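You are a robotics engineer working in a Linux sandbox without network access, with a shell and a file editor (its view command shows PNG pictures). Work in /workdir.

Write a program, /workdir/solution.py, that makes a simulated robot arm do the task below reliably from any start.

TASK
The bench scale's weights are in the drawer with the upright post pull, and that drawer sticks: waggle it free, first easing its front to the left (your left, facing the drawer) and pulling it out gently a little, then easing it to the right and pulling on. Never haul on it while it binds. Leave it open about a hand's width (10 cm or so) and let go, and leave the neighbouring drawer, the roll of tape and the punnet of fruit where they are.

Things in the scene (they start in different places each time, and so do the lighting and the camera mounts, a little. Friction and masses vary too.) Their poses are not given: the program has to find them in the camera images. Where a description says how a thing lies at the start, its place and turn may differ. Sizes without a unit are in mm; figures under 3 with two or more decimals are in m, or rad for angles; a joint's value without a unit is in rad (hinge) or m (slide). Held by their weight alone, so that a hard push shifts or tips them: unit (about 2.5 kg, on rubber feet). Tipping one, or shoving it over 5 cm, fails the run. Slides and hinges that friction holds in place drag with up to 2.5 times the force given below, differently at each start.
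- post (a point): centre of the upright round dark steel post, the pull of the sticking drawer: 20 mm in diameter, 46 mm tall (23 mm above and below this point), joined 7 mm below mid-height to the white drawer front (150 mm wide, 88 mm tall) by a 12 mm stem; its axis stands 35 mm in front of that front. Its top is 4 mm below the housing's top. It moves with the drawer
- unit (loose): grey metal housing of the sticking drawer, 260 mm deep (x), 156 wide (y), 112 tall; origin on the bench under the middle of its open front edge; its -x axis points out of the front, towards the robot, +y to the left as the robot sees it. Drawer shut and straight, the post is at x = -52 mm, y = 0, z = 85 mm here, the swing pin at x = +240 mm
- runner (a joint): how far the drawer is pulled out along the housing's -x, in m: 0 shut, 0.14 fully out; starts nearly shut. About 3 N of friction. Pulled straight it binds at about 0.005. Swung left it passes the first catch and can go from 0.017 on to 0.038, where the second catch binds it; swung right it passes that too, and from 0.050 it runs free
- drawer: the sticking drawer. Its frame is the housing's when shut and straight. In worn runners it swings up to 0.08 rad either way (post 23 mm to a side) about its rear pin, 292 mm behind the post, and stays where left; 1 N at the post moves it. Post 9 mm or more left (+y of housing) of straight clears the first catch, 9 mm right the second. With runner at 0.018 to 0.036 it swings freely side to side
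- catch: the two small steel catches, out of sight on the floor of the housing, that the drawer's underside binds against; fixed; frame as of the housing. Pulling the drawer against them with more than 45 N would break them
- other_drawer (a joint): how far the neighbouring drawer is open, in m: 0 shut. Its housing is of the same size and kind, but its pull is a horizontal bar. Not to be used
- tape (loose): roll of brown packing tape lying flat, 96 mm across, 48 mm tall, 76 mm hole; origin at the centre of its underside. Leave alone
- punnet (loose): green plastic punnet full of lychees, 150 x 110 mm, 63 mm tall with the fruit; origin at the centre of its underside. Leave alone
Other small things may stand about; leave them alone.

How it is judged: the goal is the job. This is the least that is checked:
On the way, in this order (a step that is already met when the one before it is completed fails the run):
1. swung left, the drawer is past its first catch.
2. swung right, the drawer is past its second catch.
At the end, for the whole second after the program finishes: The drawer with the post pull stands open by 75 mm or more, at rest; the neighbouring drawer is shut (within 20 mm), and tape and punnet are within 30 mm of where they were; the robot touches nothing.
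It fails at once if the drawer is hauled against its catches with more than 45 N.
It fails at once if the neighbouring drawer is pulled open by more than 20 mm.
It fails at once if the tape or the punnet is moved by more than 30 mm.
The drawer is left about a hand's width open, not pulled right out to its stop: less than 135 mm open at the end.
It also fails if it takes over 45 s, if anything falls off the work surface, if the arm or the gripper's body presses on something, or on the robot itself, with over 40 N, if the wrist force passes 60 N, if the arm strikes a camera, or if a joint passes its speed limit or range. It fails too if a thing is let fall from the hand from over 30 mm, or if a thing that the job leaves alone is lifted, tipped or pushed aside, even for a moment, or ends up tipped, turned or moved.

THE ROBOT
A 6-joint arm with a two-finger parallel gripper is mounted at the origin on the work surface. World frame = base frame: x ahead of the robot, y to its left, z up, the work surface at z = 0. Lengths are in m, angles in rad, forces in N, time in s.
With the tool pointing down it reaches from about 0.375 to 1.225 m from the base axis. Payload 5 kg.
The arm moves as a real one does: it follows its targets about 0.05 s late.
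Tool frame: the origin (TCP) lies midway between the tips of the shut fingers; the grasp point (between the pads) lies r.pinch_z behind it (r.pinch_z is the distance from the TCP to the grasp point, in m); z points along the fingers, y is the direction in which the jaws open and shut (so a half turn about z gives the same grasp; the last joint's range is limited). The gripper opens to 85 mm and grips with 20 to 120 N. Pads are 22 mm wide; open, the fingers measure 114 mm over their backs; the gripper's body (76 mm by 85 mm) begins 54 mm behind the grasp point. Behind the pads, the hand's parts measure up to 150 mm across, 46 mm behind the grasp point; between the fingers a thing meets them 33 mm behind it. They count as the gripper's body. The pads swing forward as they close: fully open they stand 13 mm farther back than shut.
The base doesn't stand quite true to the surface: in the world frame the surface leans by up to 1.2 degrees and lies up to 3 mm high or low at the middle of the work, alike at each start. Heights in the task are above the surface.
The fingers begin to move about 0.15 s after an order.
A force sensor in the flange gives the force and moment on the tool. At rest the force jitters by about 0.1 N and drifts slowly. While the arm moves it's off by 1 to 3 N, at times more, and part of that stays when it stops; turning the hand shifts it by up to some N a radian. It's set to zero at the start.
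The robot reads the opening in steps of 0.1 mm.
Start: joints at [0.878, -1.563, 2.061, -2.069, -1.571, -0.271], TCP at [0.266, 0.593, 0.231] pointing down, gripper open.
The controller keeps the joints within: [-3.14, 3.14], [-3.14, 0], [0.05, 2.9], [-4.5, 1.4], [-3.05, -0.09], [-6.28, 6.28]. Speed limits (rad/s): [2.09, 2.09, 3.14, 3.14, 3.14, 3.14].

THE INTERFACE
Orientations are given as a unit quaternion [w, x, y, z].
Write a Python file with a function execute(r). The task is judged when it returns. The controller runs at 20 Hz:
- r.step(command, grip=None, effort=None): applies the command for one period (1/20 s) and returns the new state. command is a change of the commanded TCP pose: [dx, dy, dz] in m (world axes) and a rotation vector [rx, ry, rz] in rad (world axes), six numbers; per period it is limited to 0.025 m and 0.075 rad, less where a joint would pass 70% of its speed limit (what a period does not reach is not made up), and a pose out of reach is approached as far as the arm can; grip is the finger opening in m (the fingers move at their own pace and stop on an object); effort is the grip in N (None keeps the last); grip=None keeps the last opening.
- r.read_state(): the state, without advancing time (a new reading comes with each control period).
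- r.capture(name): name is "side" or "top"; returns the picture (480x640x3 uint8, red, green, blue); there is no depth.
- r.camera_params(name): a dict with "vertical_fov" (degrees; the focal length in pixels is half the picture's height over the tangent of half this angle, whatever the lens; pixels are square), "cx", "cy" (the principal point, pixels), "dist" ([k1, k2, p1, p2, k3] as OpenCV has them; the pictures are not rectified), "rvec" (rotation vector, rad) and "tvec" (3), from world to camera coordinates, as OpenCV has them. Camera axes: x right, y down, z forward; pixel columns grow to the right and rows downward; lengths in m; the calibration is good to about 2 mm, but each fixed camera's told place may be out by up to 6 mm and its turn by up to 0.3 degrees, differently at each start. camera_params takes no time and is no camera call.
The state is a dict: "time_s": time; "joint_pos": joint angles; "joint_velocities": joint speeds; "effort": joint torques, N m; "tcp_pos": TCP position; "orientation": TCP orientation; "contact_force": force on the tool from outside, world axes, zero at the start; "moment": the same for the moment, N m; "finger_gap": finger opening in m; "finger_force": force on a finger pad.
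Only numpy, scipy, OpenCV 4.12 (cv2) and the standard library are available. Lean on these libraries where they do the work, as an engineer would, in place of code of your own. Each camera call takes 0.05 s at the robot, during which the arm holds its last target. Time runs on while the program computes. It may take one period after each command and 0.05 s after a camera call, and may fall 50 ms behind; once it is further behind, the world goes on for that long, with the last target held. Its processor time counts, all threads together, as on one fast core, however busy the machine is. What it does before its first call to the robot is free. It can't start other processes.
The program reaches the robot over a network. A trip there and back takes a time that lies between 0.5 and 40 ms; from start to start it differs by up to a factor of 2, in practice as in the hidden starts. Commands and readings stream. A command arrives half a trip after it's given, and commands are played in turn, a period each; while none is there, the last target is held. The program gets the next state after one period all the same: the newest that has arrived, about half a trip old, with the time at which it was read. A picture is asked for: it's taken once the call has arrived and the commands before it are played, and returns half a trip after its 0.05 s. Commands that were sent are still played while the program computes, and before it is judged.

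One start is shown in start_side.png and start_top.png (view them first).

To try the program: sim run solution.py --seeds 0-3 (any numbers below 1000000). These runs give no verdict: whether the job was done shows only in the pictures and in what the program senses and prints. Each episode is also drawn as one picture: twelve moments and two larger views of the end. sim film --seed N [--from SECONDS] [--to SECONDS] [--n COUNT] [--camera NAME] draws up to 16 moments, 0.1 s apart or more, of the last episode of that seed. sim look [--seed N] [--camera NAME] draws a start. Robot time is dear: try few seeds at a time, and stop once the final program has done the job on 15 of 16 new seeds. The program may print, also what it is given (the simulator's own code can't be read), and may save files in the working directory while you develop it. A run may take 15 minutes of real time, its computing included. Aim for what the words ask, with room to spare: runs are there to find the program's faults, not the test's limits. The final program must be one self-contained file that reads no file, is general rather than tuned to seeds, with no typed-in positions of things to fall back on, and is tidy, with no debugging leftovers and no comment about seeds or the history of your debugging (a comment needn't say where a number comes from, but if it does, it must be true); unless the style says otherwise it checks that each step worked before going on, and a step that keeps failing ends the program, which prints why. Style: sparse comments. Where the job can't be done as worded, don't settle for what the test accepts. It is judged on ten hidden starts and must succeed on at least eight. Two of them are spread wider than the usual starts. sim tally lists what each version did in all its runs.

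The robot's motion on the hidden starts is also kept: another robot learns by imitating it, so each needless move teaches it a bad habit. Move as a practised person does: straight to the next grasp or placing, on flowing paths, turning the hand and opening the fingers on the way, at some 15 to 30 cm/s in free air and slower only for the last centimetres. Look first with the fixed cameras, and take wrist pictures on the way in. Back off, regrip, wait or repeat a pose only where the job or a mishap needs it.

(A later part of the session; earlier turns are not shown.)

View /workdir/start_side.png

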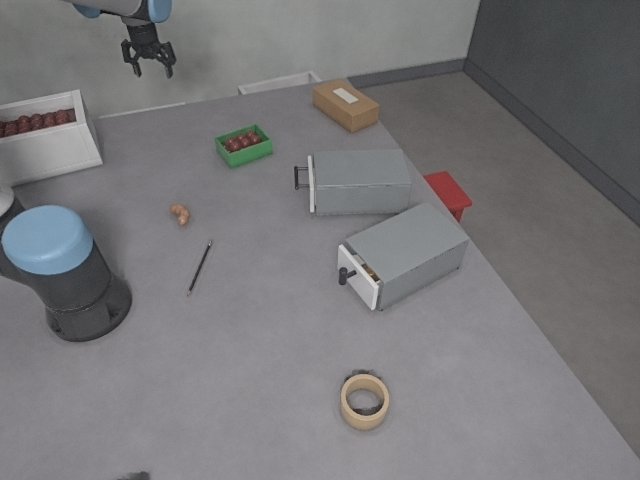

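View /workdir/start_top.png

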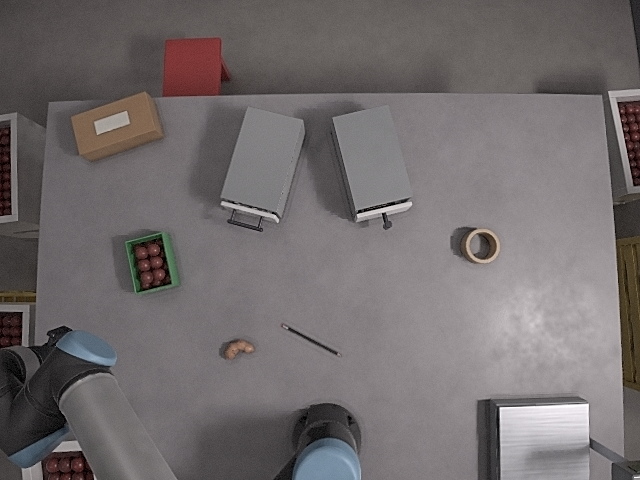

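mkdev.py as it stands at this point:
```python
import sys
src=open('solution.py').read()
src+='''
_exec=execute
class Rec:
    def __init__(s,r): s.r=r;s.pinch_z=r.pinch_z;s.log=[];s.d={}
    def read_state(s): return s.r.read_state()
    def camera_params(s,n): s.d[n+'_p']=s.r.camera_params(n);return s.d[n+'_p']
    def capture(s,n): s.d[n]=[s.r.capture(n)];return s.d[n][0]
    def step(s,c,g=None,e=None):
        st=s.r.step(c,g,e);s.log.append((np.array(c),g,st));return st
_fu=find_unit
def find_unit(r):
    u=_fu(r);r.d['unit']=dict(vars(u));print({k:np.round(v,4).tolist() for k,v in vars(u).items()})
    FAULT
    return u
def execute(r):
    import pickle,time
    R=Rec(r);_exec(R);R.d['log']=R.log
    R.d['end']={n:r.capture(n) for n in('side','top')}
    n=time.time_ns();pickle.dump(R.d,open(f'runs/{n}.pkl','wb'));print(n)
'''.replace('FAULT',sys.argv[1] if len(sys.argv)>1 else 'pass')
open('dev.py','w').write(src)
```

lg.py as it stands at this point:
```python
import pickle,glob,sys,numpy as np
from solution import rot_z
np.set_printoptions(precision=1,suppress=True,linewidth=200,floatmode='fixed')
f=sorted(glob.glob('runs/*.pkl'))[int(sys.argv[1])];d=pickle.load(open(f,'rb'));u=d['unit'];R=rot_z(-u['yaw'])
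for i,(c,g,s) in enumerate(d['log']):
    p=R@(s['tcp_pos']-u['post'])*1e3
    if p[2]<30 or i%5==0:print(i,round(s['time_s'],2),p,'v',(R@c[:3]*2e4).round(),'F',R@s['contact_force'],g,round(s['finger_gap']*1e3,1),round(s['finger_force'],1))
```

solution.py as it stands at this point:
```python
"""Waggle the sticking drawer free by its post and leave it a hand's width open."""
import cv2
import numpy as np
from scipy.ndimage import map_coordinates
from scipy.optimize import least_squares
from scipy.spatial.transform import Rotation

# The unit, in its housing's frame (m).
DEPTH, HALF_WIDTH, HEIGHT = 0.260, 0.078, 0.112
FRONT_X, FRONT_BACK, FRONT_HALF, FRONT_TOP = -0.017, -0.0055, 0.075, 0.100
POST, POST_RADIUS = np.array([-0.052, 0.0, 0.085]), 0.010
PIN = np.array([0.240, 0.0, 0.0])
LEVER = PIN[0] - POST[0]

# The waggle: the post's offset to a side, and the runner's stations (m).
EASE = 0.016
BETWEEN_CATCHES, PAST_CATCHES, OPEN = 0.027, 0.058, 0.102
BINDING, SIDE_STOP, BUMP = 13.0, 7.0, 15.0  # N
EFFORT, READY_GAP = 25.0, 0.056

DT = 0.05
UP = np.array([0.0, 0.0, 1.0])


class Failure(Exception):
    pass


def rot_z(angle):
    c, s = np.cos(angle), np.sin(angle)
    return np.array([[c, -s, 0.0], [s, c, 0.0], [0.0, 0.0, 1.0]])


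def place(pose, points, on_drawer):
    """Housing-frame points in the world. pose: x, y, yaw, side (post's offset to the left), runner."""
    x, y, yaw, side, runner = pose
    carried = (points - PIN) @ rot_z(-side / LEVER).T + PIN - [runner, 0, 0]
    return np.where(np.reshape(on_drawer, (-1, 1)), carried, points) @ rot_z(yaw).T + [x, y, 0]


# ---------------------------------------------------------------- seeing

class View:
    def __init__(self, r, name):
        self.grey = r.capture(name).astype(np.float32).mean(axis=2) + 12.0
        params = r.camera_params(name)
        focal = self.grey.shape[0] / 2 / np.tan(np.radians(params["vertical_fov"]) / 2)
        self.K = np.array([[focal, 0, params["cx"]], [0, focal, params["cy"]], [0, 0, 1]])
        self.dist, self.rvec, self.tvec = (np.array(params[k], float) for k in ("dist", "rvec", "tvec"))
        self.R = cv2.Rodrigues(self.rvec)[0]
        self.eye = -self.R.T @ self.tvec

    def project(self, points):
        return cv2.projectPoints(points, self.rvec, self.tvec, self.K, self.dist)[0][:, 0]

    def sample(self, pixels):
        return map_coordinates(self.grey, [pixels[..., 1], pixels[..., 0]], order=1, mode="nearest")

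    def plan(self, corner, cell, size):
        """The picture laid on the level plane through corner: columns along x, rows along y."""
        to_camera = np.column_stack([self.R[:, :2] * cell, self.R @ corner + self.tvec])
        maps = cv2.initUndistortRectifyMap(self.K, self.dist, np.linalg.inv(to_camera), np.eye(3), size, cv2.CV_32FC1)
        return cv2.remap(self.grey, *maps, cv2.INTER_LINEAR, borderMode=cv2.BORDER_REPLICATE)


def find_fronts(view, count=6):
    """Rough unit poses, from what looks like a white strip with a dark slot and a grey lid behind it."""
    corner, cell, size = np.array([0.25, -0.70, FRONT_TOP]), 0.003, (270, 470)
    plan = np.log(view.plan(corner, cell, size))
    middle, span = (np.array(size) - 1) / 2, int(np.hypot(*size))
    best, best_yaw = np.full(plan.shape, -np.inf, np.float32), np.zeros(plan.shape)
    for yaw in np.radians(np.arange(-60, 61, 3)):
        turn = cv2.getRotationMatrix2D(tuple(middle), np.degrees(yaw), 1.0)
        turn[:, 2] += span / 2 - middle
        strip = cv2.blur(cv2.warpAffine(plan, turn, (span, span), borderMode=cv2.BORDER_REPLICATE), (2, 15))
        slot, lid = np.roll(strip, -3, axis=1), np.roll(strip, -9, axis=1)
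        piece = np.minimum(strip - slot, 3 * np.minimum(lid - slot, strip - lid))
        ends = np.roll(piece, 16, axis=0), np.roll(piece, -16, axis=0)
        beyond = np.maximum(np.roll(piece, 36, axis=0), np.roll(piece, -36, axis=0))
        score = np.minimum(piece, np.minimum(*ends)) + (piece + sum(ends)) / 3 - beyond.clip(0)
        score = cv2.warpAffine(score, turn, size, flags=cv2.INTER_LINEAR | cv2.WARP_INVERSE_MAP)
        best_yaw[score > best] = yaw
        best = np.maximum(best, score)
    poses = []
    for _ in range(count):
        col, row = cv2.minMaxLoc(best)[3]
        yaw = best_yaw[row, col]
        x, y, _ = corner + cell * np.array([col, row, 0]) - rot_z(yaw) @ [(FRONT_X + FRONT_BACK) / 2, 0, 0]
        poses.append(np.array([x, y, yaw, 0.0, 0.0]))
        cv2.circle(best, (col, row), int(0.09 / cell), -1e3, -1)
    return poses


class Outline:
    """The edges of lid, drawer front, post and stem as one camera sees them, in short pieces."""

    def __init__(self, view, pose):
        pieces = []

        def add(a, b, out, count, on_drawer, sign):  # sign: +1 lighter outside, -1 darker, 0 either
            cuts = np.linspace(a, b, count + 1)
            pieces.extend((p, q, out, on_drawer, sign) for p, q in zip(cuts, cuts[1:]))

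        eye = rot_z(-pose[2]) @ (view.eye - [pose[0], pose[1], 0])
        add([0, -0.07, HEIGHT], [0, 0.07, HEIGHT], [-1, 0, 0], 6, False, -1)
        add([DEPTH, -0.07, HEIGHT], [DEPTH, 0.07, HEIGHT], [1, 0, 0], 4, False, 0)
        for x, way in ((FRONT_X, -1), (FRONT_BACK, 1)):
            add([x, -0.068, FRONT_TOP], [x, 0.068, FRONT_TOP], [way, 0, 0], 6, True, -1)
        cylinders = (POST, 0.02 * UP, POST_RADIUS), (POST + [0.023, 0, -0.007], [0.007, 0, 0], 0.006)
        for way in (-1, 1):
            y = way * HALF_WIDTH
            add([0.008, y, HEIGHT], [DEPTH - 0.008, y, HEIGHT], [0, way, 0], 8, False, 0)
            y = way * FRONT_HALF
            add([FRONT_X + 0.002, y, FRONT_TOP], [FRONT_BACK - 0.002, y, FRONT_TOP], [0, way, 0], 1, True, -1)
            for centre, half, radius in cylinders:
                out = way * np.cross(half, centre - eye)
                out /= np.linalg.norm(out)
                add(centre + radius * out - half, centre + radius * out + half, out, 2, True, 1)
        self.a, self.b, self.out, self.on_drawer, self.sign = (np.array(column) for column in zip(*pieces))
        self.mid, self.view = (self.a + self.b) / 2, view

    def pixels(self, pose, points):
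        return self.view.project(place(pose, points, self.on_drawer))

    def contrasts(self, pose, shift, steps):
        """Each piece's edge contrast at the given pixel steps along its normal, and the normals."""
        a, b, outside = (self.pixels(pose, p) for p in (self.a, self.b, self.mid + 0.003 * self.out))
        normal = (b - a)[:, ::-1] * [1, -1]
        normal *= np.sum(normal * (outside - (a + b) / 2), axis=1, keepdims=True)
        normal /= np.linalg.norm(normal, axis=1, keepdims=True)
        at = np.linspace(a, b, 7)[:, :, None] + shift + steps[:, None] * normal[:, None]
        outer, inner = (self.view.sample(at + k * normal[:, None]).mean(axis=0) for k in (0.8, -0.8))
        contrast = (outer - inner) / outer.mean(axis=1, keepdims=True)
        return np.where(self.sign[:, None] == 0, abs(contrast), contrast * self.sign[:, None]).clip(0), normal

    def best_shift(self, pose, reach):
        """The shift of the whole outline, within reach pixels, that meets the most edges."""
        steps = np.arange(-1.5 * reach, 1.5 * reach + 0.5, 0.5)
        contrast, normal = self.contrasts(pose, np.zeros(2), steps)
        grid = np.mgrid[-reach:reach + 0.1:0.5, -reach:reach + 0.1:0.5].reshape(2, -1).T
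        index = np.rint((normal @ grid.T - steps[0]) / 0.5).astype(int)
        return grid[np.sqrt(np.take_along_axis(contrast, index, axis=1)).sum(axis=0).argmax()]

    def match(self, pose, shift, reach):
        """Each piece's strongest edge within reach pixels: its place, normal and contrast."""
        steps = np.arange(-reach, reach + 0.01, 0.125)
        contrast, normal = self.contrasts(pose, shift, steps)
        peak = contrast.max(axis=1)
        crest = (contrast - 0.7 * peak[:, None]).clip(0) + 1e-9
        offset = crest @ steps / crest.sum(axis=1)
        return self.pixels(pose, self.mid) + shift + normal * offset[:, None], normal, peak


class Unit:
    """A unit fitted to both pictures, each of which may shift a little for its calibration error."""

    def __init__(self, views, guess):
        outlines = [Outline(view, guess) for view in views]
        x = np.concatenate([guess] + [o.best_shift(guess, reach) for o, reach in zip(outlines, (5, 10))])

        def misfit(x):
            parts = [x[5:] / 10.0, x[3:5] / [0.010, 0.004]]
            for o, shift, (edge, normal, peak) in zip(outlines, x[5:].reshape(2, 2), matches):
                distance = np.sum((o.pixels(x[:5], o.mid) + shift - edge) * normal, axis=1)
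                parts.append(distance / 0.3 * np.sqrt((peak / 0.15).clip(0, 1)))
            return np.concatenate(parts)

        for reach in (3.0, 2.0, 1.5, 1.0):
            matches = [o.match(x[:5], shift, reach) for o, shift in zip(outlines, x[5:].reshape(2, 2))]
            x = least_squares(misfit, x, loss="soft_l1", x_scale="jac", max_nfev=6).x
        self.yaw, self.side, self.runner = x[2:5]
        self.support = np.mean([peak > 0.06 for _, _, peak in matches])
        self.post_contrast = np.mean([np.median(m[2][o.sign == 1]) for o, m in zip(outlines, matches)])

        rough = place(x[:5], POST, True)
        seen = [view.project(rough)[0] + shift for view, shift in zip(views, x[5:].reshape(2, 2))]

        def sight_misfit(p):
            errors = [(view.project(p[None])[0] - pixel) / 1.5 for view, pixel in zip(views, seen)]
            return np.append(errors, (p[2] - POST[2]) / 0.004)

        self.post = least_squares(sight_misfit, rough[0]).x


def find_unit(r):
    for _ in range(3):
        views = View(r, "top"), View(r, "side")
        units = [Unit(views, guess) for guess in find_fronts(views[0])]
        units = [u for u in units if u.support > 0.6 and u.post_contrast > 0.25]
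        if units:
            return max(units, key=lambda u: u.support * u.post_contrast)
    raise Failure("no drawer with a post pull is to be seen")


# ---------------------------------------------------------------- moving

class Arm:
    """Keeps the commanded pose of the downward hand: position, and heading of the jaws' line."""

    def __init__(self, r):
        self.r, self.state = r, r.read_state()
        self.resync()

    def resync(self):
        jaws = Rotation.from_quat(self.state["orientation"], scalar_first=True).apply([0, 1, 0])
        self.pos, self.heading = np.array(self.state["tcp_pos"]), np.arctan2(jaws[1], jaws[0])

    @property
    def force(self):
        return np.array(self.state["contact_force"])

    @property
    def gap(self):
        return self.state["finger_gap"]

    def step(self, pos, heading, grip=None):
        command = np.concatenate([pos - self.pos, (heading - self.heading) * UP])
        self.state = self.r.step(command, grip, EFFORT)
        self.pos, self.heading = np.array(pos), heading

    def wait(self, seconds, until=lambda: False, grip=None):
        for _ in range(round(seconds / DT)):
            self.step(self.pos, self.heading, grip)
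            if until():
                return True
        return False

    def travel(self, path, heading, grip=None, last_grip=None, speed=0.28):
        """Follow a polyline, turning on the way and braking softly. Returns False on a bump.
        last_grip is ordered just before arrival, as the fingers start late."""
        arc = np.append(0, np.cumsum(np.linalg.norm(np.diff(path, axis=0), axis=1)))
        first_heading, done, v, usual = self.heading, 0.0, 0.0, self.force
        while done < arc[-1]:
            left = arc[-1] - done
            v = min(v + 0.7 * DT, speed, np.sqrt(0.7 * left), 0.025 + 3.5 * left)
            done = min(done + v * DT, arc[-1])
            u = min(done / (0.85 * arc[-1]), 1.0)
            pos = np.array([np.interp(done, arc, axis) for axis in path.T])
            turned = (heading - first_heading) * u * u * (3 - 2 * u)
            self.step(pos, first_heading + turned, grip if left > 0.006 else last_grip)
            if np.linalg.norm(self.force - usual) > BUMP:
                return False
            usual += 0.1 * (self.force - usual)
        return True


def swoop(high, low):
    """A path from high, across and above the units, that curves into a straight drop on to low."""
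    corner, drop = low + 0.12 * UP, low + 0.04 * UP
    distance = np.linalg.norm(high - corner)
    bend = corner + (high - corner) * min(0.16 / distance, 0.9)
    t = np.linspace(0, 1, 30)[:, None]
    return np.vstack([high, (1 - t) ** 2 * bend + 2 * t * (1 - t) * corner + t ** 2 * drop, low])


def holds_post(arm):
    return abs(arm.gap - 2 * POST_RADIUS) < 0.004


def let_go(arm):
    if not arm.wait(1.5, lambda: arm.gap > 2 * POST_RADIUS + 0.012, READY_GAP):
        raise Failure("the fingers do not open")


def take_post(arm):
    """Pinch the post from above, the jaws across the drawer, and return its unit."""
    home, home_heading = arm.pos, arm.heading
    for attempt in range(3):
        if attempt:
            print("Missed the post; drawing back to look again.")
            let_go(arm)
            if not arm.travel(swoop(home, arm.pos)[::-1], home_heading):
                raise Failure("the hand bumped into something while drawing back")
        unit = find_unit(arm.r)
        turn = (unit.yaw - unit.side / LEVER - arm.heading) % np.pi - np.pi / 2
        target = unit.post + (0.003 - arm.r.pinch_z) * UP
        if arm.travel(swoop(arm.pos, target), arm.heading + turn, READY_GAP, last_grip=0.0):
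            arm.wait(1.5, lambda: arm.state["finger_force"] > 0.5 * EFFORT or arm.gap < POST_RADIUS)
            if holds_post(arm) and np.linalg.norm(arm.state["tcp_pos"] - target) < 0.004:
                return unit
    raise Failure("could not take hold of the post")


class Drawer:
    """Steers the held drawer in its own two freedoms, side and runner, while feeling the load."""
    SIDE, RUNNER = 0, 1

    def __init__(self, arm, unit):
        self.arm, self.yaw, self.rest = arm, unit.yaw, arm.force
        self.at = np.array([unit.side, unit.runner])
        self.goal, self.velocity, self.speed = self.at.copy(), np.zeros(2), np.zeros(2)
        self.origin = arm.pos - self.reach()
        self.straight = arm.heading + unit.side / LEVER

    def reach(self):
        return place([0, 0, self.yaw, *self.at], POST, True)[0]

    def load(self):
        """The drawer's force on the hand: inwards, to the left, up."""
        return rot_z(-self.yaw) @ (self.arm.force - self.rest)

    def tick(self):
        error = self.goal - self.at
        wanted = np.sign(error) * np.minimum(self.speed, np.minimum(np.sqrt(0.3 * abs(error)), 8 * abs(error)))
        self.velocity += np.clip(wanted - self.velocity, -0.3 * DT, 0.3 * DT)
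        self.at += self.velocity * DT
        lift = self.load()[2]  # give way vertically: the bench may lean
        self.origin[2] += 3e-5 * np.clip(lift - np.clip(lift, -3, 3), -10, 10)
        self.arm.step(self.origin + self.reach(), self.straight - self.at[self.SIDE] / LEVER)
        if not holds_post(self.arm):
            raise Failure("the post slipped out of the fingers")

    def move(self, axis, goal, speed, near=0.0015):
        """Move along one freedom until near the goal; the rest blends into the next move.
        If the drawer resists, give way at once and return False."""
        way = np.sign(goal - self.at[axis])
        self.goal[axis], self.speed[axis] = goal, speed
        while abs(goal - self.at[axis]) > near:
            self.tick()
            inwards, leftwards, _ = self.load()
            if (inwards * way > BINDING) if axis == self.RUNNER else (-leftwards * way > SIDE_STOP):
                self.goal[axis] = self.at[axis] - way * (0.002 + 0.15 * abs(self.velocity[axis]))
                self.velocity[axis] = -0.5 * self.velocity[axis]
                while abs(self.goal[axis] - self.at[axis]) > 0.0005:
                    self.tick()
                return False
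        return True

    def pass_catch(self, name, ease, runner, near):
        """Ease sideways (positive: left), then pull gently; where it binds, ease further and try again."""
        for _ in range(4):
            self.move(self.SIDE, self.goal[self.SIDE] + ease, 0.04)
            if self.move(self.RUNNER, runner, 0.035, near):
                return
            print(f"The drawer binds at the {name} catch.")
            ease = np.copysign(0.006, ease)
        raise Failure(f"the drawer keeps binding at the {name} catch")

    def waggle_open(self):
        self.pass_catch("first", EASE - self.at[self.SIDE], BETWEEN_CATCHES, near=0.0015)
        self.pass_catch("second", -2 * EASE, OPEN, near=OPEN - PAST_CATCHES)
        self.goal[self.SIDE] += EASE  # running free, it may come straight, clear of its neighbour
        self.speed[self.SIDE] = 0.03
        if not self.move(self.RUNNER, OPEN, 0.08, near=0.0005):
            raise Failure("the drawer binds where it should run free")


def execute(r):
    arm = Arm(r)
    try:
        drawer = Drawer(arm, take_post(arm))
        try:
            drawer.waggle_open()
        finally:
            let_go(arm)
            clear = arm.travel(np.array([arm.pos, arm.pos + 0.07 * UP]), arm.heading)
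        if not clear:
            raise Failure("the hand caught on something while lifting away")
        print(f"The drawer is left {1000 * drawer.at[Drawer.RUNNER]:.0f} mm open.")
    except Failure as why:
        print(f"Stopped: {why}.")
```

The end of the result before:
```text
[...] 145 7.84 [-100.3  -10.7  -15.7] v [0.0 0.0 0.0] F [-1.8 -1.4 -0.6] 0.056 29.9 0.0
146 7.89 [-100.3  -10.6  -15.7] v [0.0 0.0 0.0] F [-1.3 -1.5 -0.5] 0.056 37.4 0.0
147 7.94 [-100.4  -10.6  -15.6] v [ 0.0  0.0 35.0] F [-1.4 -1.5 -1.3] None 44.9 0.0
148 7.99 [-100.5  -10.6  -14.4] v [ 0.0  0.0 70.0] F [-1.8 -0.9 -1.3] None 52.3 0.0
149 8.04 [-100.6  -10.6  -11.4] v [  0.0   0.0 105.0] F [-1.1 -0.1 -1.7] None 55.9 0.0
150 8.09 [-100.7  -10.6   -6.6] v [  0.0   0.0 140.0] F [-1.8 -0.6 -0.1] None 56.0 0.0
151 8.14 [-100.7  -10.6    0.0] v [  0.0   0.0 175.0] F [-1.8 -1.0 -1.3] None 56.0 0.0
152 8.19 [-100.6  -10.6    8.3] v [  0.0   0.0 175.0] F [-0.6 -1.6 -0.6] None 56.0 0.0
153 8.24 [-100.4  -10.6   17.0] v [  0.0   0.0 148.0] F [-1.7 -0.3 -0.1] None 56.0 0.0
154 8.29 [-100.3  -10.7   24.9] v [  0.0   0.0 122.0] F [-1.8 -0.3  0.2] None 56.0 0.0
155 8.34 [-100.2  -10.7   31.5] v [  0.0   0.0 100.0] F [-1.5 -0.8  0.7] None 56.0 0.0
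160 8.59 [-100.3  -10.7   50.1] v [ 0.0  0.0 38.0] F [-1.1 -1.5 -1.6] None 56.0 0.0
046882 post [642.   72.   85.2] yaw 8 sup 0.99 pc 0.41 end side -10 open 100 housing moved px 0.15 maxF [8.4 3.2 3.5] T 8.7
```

```bash
cd /workdir; python3 - <<'E'
s=open('solution.py').read()
a='''        if not self.move(self.RUNNER, OPEN, 0.08, near=0.0005):
'''
assert a in s
s=s.replace(a,'''        if not any(self.move(self.RUNNER, OPEN, speed, near=0.0005) for speed in (0.08, 0.035)):
''')
open('solution.py','w').write(s)
E
python3 mkdev.py "u.side+=0.019"; sim run dev.py --seeds 2-2;  python3 lg.py -1 | awk '$1>68' | head -120;python3 endchk.py 1
python3 mkdev.py "u.side-=0.014"; sim run dev.py --seeds 1-1;  python3 lg.py -1 | awk '$1>85' | head -40;python3 endchk.py 1
python3 mkdev.py "u.post[0]-=0.028*(len(r.log)==0)"; sim run dev.py --seeds 3-3
```

```text
seed 2: ran (9.99 s, 0.43 s of it while the program computed)
  peaks (forces smoothed over 0.04 s; joint_speed as a share of its limit): {'wrist_N': 9.54, 'joint_speed': 0.24}
  printed:
    {'yaw': 0.147, 'side': -0.0014, 'runner': 0.0014, 'support': 0.9896, 'post_contrast': 0.4124, 'post': [0.642, 0.072, 0.0852]}
    The drawer is left 102 mm open.
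    1799213858965836775
seed 2 drawn, picture: /workdir/pics/film_14_2.png
1 run
69 4.05 [ -0.0  -0.0 -15.7] v [0.0 0.0 0.0] F [-2.1 -1.2  1.4] None 19.1 27.6
70 4.1 [ -0.0  -0.1 -15.7] v [ -1.0 -12.0   0.0] F [-1.9 -0.4  1.2] None 19.1 27.6
71 4.15 [ -0.1  -0.4 -15.7] v [-15.0  -7.0   0.0] F [ 0.1 -0.5  0.3] None 19.1 27.6
72 4.2 [ -0.5  -0.9 -15.6] v [-30.0  -4.0   0.0] F [ 2.8 -0.3 -0.1] None 19.1 27.5
73 4.25 [ -1.6  -1.2 -15.5] v [-35.0  -3.0   0.0] F [ 3.6 -0.2 -0.8] None 19.1 27.5
74 4.3 [ -3.3  -1.4 -15.5] v [-35.0  -2.0   0.0] F [10.4 -0.2 -3.9] None 19.1 27.3
75 4.35 [ -4.8  -1.5 -15.4] v [-35.0  -1.0  -1.0] F [ 7.6 -0.8 -2.9] None 19.1 27.3
76 4.4 [ -6.6  -1.6 -15.4] v [-35.0  -1.0  -1.0] F [ 7.8 -0.8 -2.4] None 19.1 27.4
77 4.45 [ -8.3  -1.6 -15.4] v [-35.0  -0.0  -0.0] F [ 7.9  0.0 -2.0] None 19.1 27.4
78 4.5 [-10.0  -1.7 -15.4] v [-35.0  -0.0  -0.0] F [ 7.0  0.5 -1.6] None 19.1 27.4
79 4.55 [-11.8  -1.7 -15.4] v [-35.0  -0.0  -0.0] F [ 7.3 -0.6 -1.7] None 19.1 27.4
80 4.6 [-13.5  -1.7 -15.4] v [-35.0  -0.0  -0.0] F [ 7.6 -0.9 -1.6] None 19.1 27.4
81 4.65 [-15.3  -1.7 -15.4] v [-35.0  -0.0  -0.0] F [ 7.5 -1.6 -1.8] None 19.1 27.4
82 4.7 [-17.0  -1.7 -15.4] v [-35.0  -0.0  -0.0] F [ 7.3 -1.8 -1.5] None 19.1 27.4
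83 4.75 [-18.8  -1.7 -15.4] v [-35.0  -0.0   0.0] F [ 7.7 -0.9 -2.3] None 19.1 27.4
84 4.8 [-20.5  -1.7 -15.4] v [-33.0  -0.0  -0.0] F [ 7.9 -0.9 -2.5] None 19.1 27.4
85 4.85 [-22.1  -1.7 -15.4] v [-20.0  -0.0  -1.0] F [ 6.9 -0.8 -2.0] None 19.1 27.4
86 4.9 [-23.3  -1.7 -15.5] v [-13.0 -15.0  -0.0] F [ 6.9 -0.5 -1.7] None 19.1 27.5
87 4.95 [-24.1  -2.3 -15.5] v [ -9.0 -30.0  -0.0] F [ 6.4  1.2 -2.2] None 19.1 27.4
88 5.0 [-24.6  -3.5 -15.6] v [ -6.0 -40.0  -0.0] F [ 6.0  1.5 -3.4] None 19.1 27.4
89 5.05 [-24.9  -5.3 -15.6] v [ -4.0 -40.0  -1.0] F [ 5.6  1.2 -2.4] None 19.1 27.4
90 5.1 [-25.1  -7.3 -15.6] v [ -3.0 -40.0  -0.0] F [ 6.9  0.2 -3.1] None 19.1 27.4
91 5.15 [-25.3  -9.4 -15.6] v [ -2.0 -40.0  -1.0] F [ 5.8  0.3 -2.2] None 19.1 27.4
92 5.2 [-25.4 -11.4 -15.7] v [ -1.0 -40.0  -0.0] F [ 6.3  1.0 -2.7] None 19.1 27.4
93 5.25 [-25.4 -13.4 -15.7] v [ -1.0 -40.0  -1.0] F [ 6.5  1.1 -2.0] None 19.1 27.4
94 5.3 [-25.4 -15.4 -15.7] v [ -0.0 -40.0  -0.0] F [ 6.1  1.6 -2.7] None 19.1 27.4
95 5.35 [-25.5 -17.4 -15.8] v [  0.0 -40.0  -1.0] F [ 5.9  1.3 -2.0] None 19.1 27.4
96 5.4 [-25.5 -19.4 -15.8] v [  0.0 -40.0  -0.0] F [ 6.0  2.0 -1.7] None 19.1 27.4
97 5.45 [-25.5 -21.4 -15.8] v [  1.0 -40.0  -0.0] F [ 6.2  1.1 -2.3] None 19.1 27.4
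98 5.5 [-25.4 -23.4 -15.8] v [  1.0 -40.0  -0.0] F [ 5.3  1.2 -2.1] None 19.1 27.4
99 5.55 [-25.4 -25.4 -15.8] v [  1.0 -40.0  -0.0] F [ 5.8  1.2 -1.9] None 19.1 27.4
100 5.6 [-25.3 -27.4 -15.9] v [  2.0 -40.0  -0.0] F [ 5.9  3.0 -1.8] None 19.1 27.4
101 5.65 [-25.3 -29.3 -15.9] v [  1.0 -30.0  -0.0] F [ 5.0  3.1 -1.9] None 19.1 27.4
102 5.7 [-25.3 -30.8 -16.0] v [  1.0 -18.0  -0.0] F [ 4.5  2.8 -0.7] None 19.1 27.4
103 5.75 [-25.4 -31.8 -16.0] v [-14.0 -11.0   0.0] F [ 4.4  2.8 -1.1] None 19.1 27.4
104 5.8 [-26.0 -32.5 -16.0] v [-30.0  -6.0   0.0] F [ 6.7  2.3 -1.7] None 19.1 27.3
105 5.85 [-27.0 -33.0 -15.9] v [-35.0  -4.0  -0.0] F [ 6.8  1.0 -1.6] None 19.1 27.3
106 5.9 [-28.7 -33.2 -15.9] v [-35.0  -2.0   0.0] F [ 6.7  1.1 -1.6] None 19.1 27.4
107 5.95 [-30.4 -33.4 -15.9] v [-35.0  -1.0   0.0] F [ 6.7  1.0 -2.2] None 19.1 27.4
108 6.0 [-32.1 -33.5 -15.9] v [-35.0  -1.0  -0.0] F [ 7.0  0.4 -2.0] None 19.1 27.4
109 6.05 [-33.9 -33.5 -15.9] v [-35.0  -1.0  -0.0] F [ 6.5  0.7 -1.5] None 19.1 27.4
110 6.1 [-35.6 -33.6 -15.9] v [-35.0  -0.0   0.0] F [ 7.4  0.5 -2.3] None 19.1 27.4
111 6.15 [-37.4 -33.6 -15.9] v [-35.0  -0.0  -0.0] F [ 7.6  0.5 -2.0] None 19.1 27.4
112 6.2 [-39.1 -33.6 -15.9] v [-35.0  -0.0  -0.0] F [ 8.2 -0.2 -2.1] None 19.1 27.4
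113 6.25 [-40.8 -33.7 -15.9] v [-35.0  -0.0  -0.0] F [ 7.9 -1.3 -1.8] None 19.1 27.4
114 6.3 [-42.6 -33.7 -15.9] v [-35.0  -0.0  -0.0] F [ 8.7 -1.7 -2.3] None 19.1 27.4
115 6.35 [-44.3 -33.7 -15.9] v [-35.0  -0.0  -0.0] F [ 7.8 -0.3 -1.8] None 19.1 27.4
116 6.4 [-46.1 -33.7 -15.9] v [-35.0  -0.0  -0.0] F [ 7.2 -1.0 -1.8] None 19.1 27.4
117 6.45 [-47.8 -33.7 -15.9] v [-35.0  -0.0  -0.0] F [ 7.4 -0.7 -1.2] None 19.1 27.4
118 6.5 [-49.6 -33.7 -15.9] v [-35.0  -0.0   0.0] F [ 6.7 -1.2 -2.0] None 19.1 27.4
119 6.55 [-51.3 -33.7 -15.9] v [-35.0  -0.0  -0.0] F [ 7.8 -1.0 -1.8] None 19.1 27.5
120 6.6 [-53.1 -33.7 -15.9] v [-35.0  -0.0  -0.0] F [ 6.7 -1.3 -1.9] None 19.1 27.5
121 6.65 [-54.8 -33.7 -15.9] v [-35.0  -0.0  -0.0] F [ 7.2 -0.7 -2.1] None 19.1 27.5
122 6.7 [-56.6 -33.7 -15.9] v [-51.0  15.0  -0.0] F [ 9.2 -1.3 -2.7] None 19.1 27.5
123 6.75 [-58.9 -33.1 -15.9] v [-66.0  30.0  -1.0] F [10.2 -1.5 -2.3] None 19.1 27.4
124 6.8 [-62.1 -31.9 -15.9] v [-81.0  30.0  -0.0] F [10.5 -1.8 -2.6] None 19.1 27.4
125 6.85 [-65.9 -30.4 -15.9] v [-81.0  30.0  -1.0] F [ 8.5 -2.2 -1.0] None 19.1 27.5
126 6.9 [-70.0 -28.9 -16.0] v [-81.0  30.0   0.0] F [ 7.0 -2.2 -1.1] None 19.1 27.5
127 6.95 [-74.0 -27.4 -16.0] v [-81.0  30.0   0.0] F [ 7.6 -2.0 -0.9] None 19.1 27.5
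128 7.0 [-78.1 -25.9 -16.0] v [-81.0  30.0   0.0] F [ 8.0 -2.9 -0.9] None 19.1 27.5
129 7.05 [-82.1 -24.4 -16.0] v [-73.0  30.0   0.0] F [ 6.9 -1.9 -1.0] None 19.1 27.5
130 7.1 [-85.8 -22.9 -16.0] v [-64.0  30.0   0.0] F [ 6.4 -2.3 -0.6] None 19.1 27.6
131 7.15 [-89.2 -21.3 -16.0] v [-56.0  26.0   0.0] F [ 7.8 -2.2 -0.1] None 19.1 27.6
132 7.2 [-92.1 -20.1 -16.0] v [-48.0  16.0   0.0] F [ 5.9 -2.0 -0.7] None 19.1 27.6
133 7.25 [-94.5 -19.2 -15.9] v [-40.0   9.0   0.0] F [ 5.8 -2.1 -0.5] None 19.1 27.6
134 7.3 [-96.6 -18.6 -15.9] v [-26.0   6.0   0.0] F [ 6.5 -2.1 -0.2] None 19.1 27.6
135 7.35 [-98.1 -18.3 -16.0] v [-16.0   3.0   0.0] F [ 6.0 -0.9 -0.9] None 19.1 27.6
136 7.4 [-99.0 -18.1 -15.9] v [-9.0  2.0  0.0] F [ 6.9 -1.1 -0.8] None 19.1 27.6
137 7.45 [-99.5 -18.0 -15.9] v [-6.0  1.0  0.0] F [ 7.3 -1.4 -1.1] None 19.1 27.6
138 7.5 [-99.8 -17.9 -15.9] v [0.0 0.0 0.0] F [ 7.0 -1.3 -1.0] 0.056 19.1 27.6
139 7.55 [-99.9 -17.9 -15.9] v [0.0 0.0 0.0] F [ 7.4 -1.4 -1.1] 0.056 19.1 27.6
140 7.6 [-99.9 -17.9 -15.9] v [0.0 0.0 0.0] F [ 6.9 -1.2 -0.9] 0.056 19.1 27.6
141 7.65 [-100.1  -17.9  -16.1] v [0.0 0.0 0.0] F [-1.4 -0.9 -0.4] 0.056 22.7 0.0
142 7.7 [-100.6  -17.7  -16.4] v [0.0 0.0 0.0] F [-1.0 -0.7 -0.9] 0.056 29.9 0.0
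143 7.75 [-100.7  -17.6  -16.5] v [0.0 0.0 0.0] F [-1.2 -0.9 -0.9] 0.056 37.4 0.0
144 7.8 [-100.8  -17.6  -16.4] v [ 0.0  0.0 35.0] F [-1.2 -1.0 -1.5] None 44.9 0.0
145 7.85 [-100.9  -17.6  -15.1] v [ 0.0  0.0 70.0] F [-1.9 -1.5 -2.0] None 52.3 0.0
146 7.9 [-101.0  -17.5  -12.1] v [  0.0   0.0 105.0] F [-2.7 -2.0 -2.0] None 55.9 0.0
147 7.95 [-101.0  -17.5   -7.3] v [  0.0   0.0 140.0] F [-2.5 -1.6 -1.6] None 56.0 0.0
148 8.0 [-101.0  -17.5   -0.7] v [  0.0   0.0 175.0] F [-1.2 -1.2 -0.9] None 56.0 0.0
149 8.05 [-101.0  -17.6    7.5] v [  0.0   0.0 175.0] F [-1.1  0.1  0.2] None 56.0 0.0
150 8.1 [-100.8  -17.6   16.3] v [  0.0   0.0 148.0] F [-0.4 -1.7  2.3] None 56.0 0.0
151 8.15 [-100.6  -17.7   24.2] v [  0.0   0.0 122.0] F [-1.3 -2.2  1.0] None 56.0 0.0
155 8.35 [-100.5  -17.7   44.0] v [ 0.0  0.0 56.0] F [-1.2 -0.7  0.1] None 56.0 0.0
836775 post [642.   72.   85.2] yaw 8 sup 0.99 pc 0.41 end side -19 open 100 housing moved px 0.70 maxF [12.6  4.3  5.3] T 8.6
seed 1: ran (11.56 s, 0.41 s of it while the program computed)
  peaks (forces smoothed over 0.04 s; joint_speed as a share of its limit): {'wrist_N': 10.81, 'joint_speed': 0.29}
  printed:
    {'yaw': -0.2046, 'side': -0.003, 'runner': -0.0001, 'support': 0.9479, 'post_contrast': 0.4844, 'post': [0.586, -0.1852, 0.0799]}
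    The drawer is left 102 mm open.
    1799213873667958968
seed 1 drawn, picture: /workdir/pics/film_15_1.png
1 run
86 4.88 [ -0.0   2.1 -15.6] v [-2.0 40.0  0.0] F [-3.7 -2.7  0.2] None 19.2 28.1
87 4.93 [ -0.0   4.0 -15.6] v [-2.0 40.0  0.0] F [-2.9 -2.3 -0.7] None 19.2 28.0
88 4.98 [ -0.0   6.0 -15.5] v [-1.0 40.0  0.0] F [-1.5 -3.4 -0.4] None 19.2 28.0
89 5.03 [ -0.0   8.0 -15.5] v [-1.0 40.0  0.0] F [-0.9 -2.3 -0.6] None 19.2 28.0
90 5.08 [ -0.0  10.0 -15.5] v [-1.0 40.0  0.0] F [-1.7 -1.4 -1.2] None 19.2 28.0
91 5.13 [ -0.1  12.0 -15.5] v [-1.0 40.0  0.0] F [-0.2 -1.4 -0.6] None 19.2 28.0
92 5.18 [ -0.1  14.0 -15.5] v [-0.0 40.0  0.0] F [-1.1 -1.7 -0.3] None 19.2 28.0
93 5.23 [ -0.1  16.0 -15.5] v [ 0.0 40.0  0.0] F [-0.9 -0.3 -1.3] None 19.2 28.0
94 5.28 [ -0.1  18.0 -15.5] v [ 0.0 40.0  0.0] F [-1.3 -2.1 -1.9] None 19.2 28.0
95 5.33 [ -0.1  20.0 -15.5] v [ 1.0 40.0  0.0] F [-1.7 -2.0 -1.3] None 19.2 28.0
96 5.38 [ -0.1  22.0 -15.5] v [ 1.0 40.0  0.0] F [-1.3 -2.5 -1.6] None 19.2 27.9
97 5.43 [ -0.0  24.0 -15.5] v [ 1.0 40.0  0.0] F [-1.0 -2.9 -1.8] None 19.2 28.0
98 5.48 [  0.0  25.9 -15.5] v [ 1.0 40.0  0.0] F [-1.4 -3.1 -1.4] None 19.2 28.1
99 5.53 [  0.1  27.9 -15.4] v [ 2.0 38.0  0.0] F [-0.6 -3.9 -1.0] None 19.2 28.2
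100 5.58 [  0.2  29.6 -15.4] v [ 1.0 23.0  0.0] F [-1.2 -4.8 -1.4] None 19.2 28.3
101 5.63 [  0.3  30.8 -15.4] v [ 1.0 14.0  0.0] F [-1.5 -5.3 -1.3] None 19.2 28.4
102 5.68 [  0.2  31.5 -15.4] v [-15.0   8.0   0.0] F [-1.2 -6.0 -1.7] None 19.2 28.4
103 5.73 [ -0.4  31.9 -15.3] v [-30.0   5.0   0.0] F [-1.0 -6.0 -1.3] None 19.2 28.5
104 5.78 [ -1.7  32.0 -15.3] v [-35.0   3.0   0.0] F [-0.2 -6.7 -1.8] None 19.2 28.5
105 5.83 [ -3.4  32.2 -15.3] v [-35.0   2.0   0.0] F [-0.4 -6.6 -1.6] None 19.2 28.5
106 5.88 [ -5.2  32.3 -15.3] v [-35.0   1.0   0.0] F [-1.0 -6.4 -2.0] None 19.2 28.5
107 5.93 [ -7.0  32.4 -15.3] v [-35.0   1.0   0.0] F [-0.8 -6.1 -1.8] None 19.2 28.5
108 5.98 [ -8.7  32.4 -15.3] v [-35.0   0.0   0.0] F [-2.1 -7.2 -1.8] None 19.2 28.5
109 6.03 [-10.5  32.5 -15.3] v [-35.0   0.0   0.0] F [-0.5 -6.7 -0.9] None 19.2 28.5
110 6.08 [-12.2  32.5 -15.3] v [-35.0   0.0   0.0] F [ 0.5 -6.2 -1.0] None 19.2 28.4
111 6.13 [-14.0  32.5 -15.3] v [-35.0   0.0   0.0] F [-0.3 -5.6 -2.0] None 19.2 28.5
112 6.18 [-15.7  32.5 -15.3] v [-35.0   0.0   0.0] F [-0.8 -6.3 -1.7] None 19.2 28.5
113 6.23 [-17.5  32.5 -15.3] v [-35.0   0.0   0.0] F [-1.1 -5.5 -1.7] None 19.2 28.5
114 6.28 [-19.2  32.5 -15.3] v [-35.0   0.0   0.0] F [-1.1 -6.1 -2.2] None 19.2 28.5
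115 6.33 [-21.0  32.5 -15.3] v [-35.0   0.0   0.0] F [-1.4 -5.3 -2.3] None 19.2 28.4
116 6.38 [-22.7  32.5 -15.3] v [-31.0   0.0   0.0] F [-1.4 -5.9 -1.9] None 19.2 28.4
117 6.43 [-24.2  32.5 -15.4] v [-19.0   0.0   0.0] F [-0.9 -5.0 -1.4] None 19.2 28.4
118 6.48 [-25.2  32.4 -15.4] v [-12.0 -15.0   0.0] F [-0.4 -4.5 -2.0] None 19.2 28.4
119 6.53 [-25.9  31.8 -15.4] v [ -8.0 -30.0   0.0] F [-0.5 -3.8 -1.6] None 19.2 28.3
120 6.58 [-26.4  30.4 -15.4] v [ -6.0 -40.0   0.0] F [-0.9 -3.0 -1.2] None 19.2 28.2
121 6.63 [-26.7  28.6 -15.4] v [ -4.0 -40.0   0.0] F [-0.3 -2.4 -1.1] None 19.2 28.1
122 6.68 [-26.9  26.6 -15.4] v [ -3.0 -40.0   0.0] F [-1.7 -2.0 -1.2] None 19.2 28.0
123 6.73 [-27.0  24.7 -15.5] v [ -2.0 -40.0   0.0] F [-1.6 -1.3 -0.6] None 19.2 27.9
124 6.78 [-27.2  22.7 -15.5] v [ -1.0 -40.0   0.0] F [-2.7  0.6 -1.0] None 19.2 27.9
125 6.83 [-27.3  20.8 -15.6] v [ -1.0 -40.0   0.0] F [-3.6  1.2 -1.6] None 19.2 27.9
958968 post [ 586.  -185.2   79.9] yaw -12 sup 0.95 pc 0.48 end side 18 open 102 housing moved px 1.67 maxF [13.   6.1  3.9] T 10.1
seed 3: ran (19.1 s, 0.82 s of it while the program computed)
  peaks (forces smoothed over 0.04 s; joint_speed as a share of its limit): {'wrist_N': 5.55, 'joint_speed': 0.33}
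  printed:
    {'yaw': 0.2131, 'side': 0.0012, 'runner': 0.0018, 'support': 0.9688, 'post_contrast': 0.5092, 'post': [0.5121, -0.114, 0.0845]}
    Missed the post; drawing back to look again.
    {'yaw': 0.2131, 'side': 0.0012, 'runner': 0.0018, 'support': 0.9583, 'post_contrast': 0.5185, 'post': [0.5121, -0.114, 0.0845]}
    The drawer is left 102 mm open.
    1799213892798221918
seed 3 drawn, picture: /workdir/pics/film_16_3.png
1 run
```

View /workdir/pics/film_14_2.png

```bash
cd /workdir; python3 - <<'E'
import pickle,glob,cv2,numpy as np
T=[]
for f in sorted(glob.glob('runs/*.pkl')):
    d=pickle.load(open(f,'rb'))
    a=d['side'][0].mean(2);b=d['end']['side'].mean(2)
    T.append(cv2.resize(np.dstack([a,a,b]).astype(np.uint8)[110:350,240:540],None,fx=1.5,fy=1.5))
cv2.imwrite('m.png',np.vstack([np.hstack(T[:4]),np.hstack(T[4:8])]))
E
```

View /workdir/m.png

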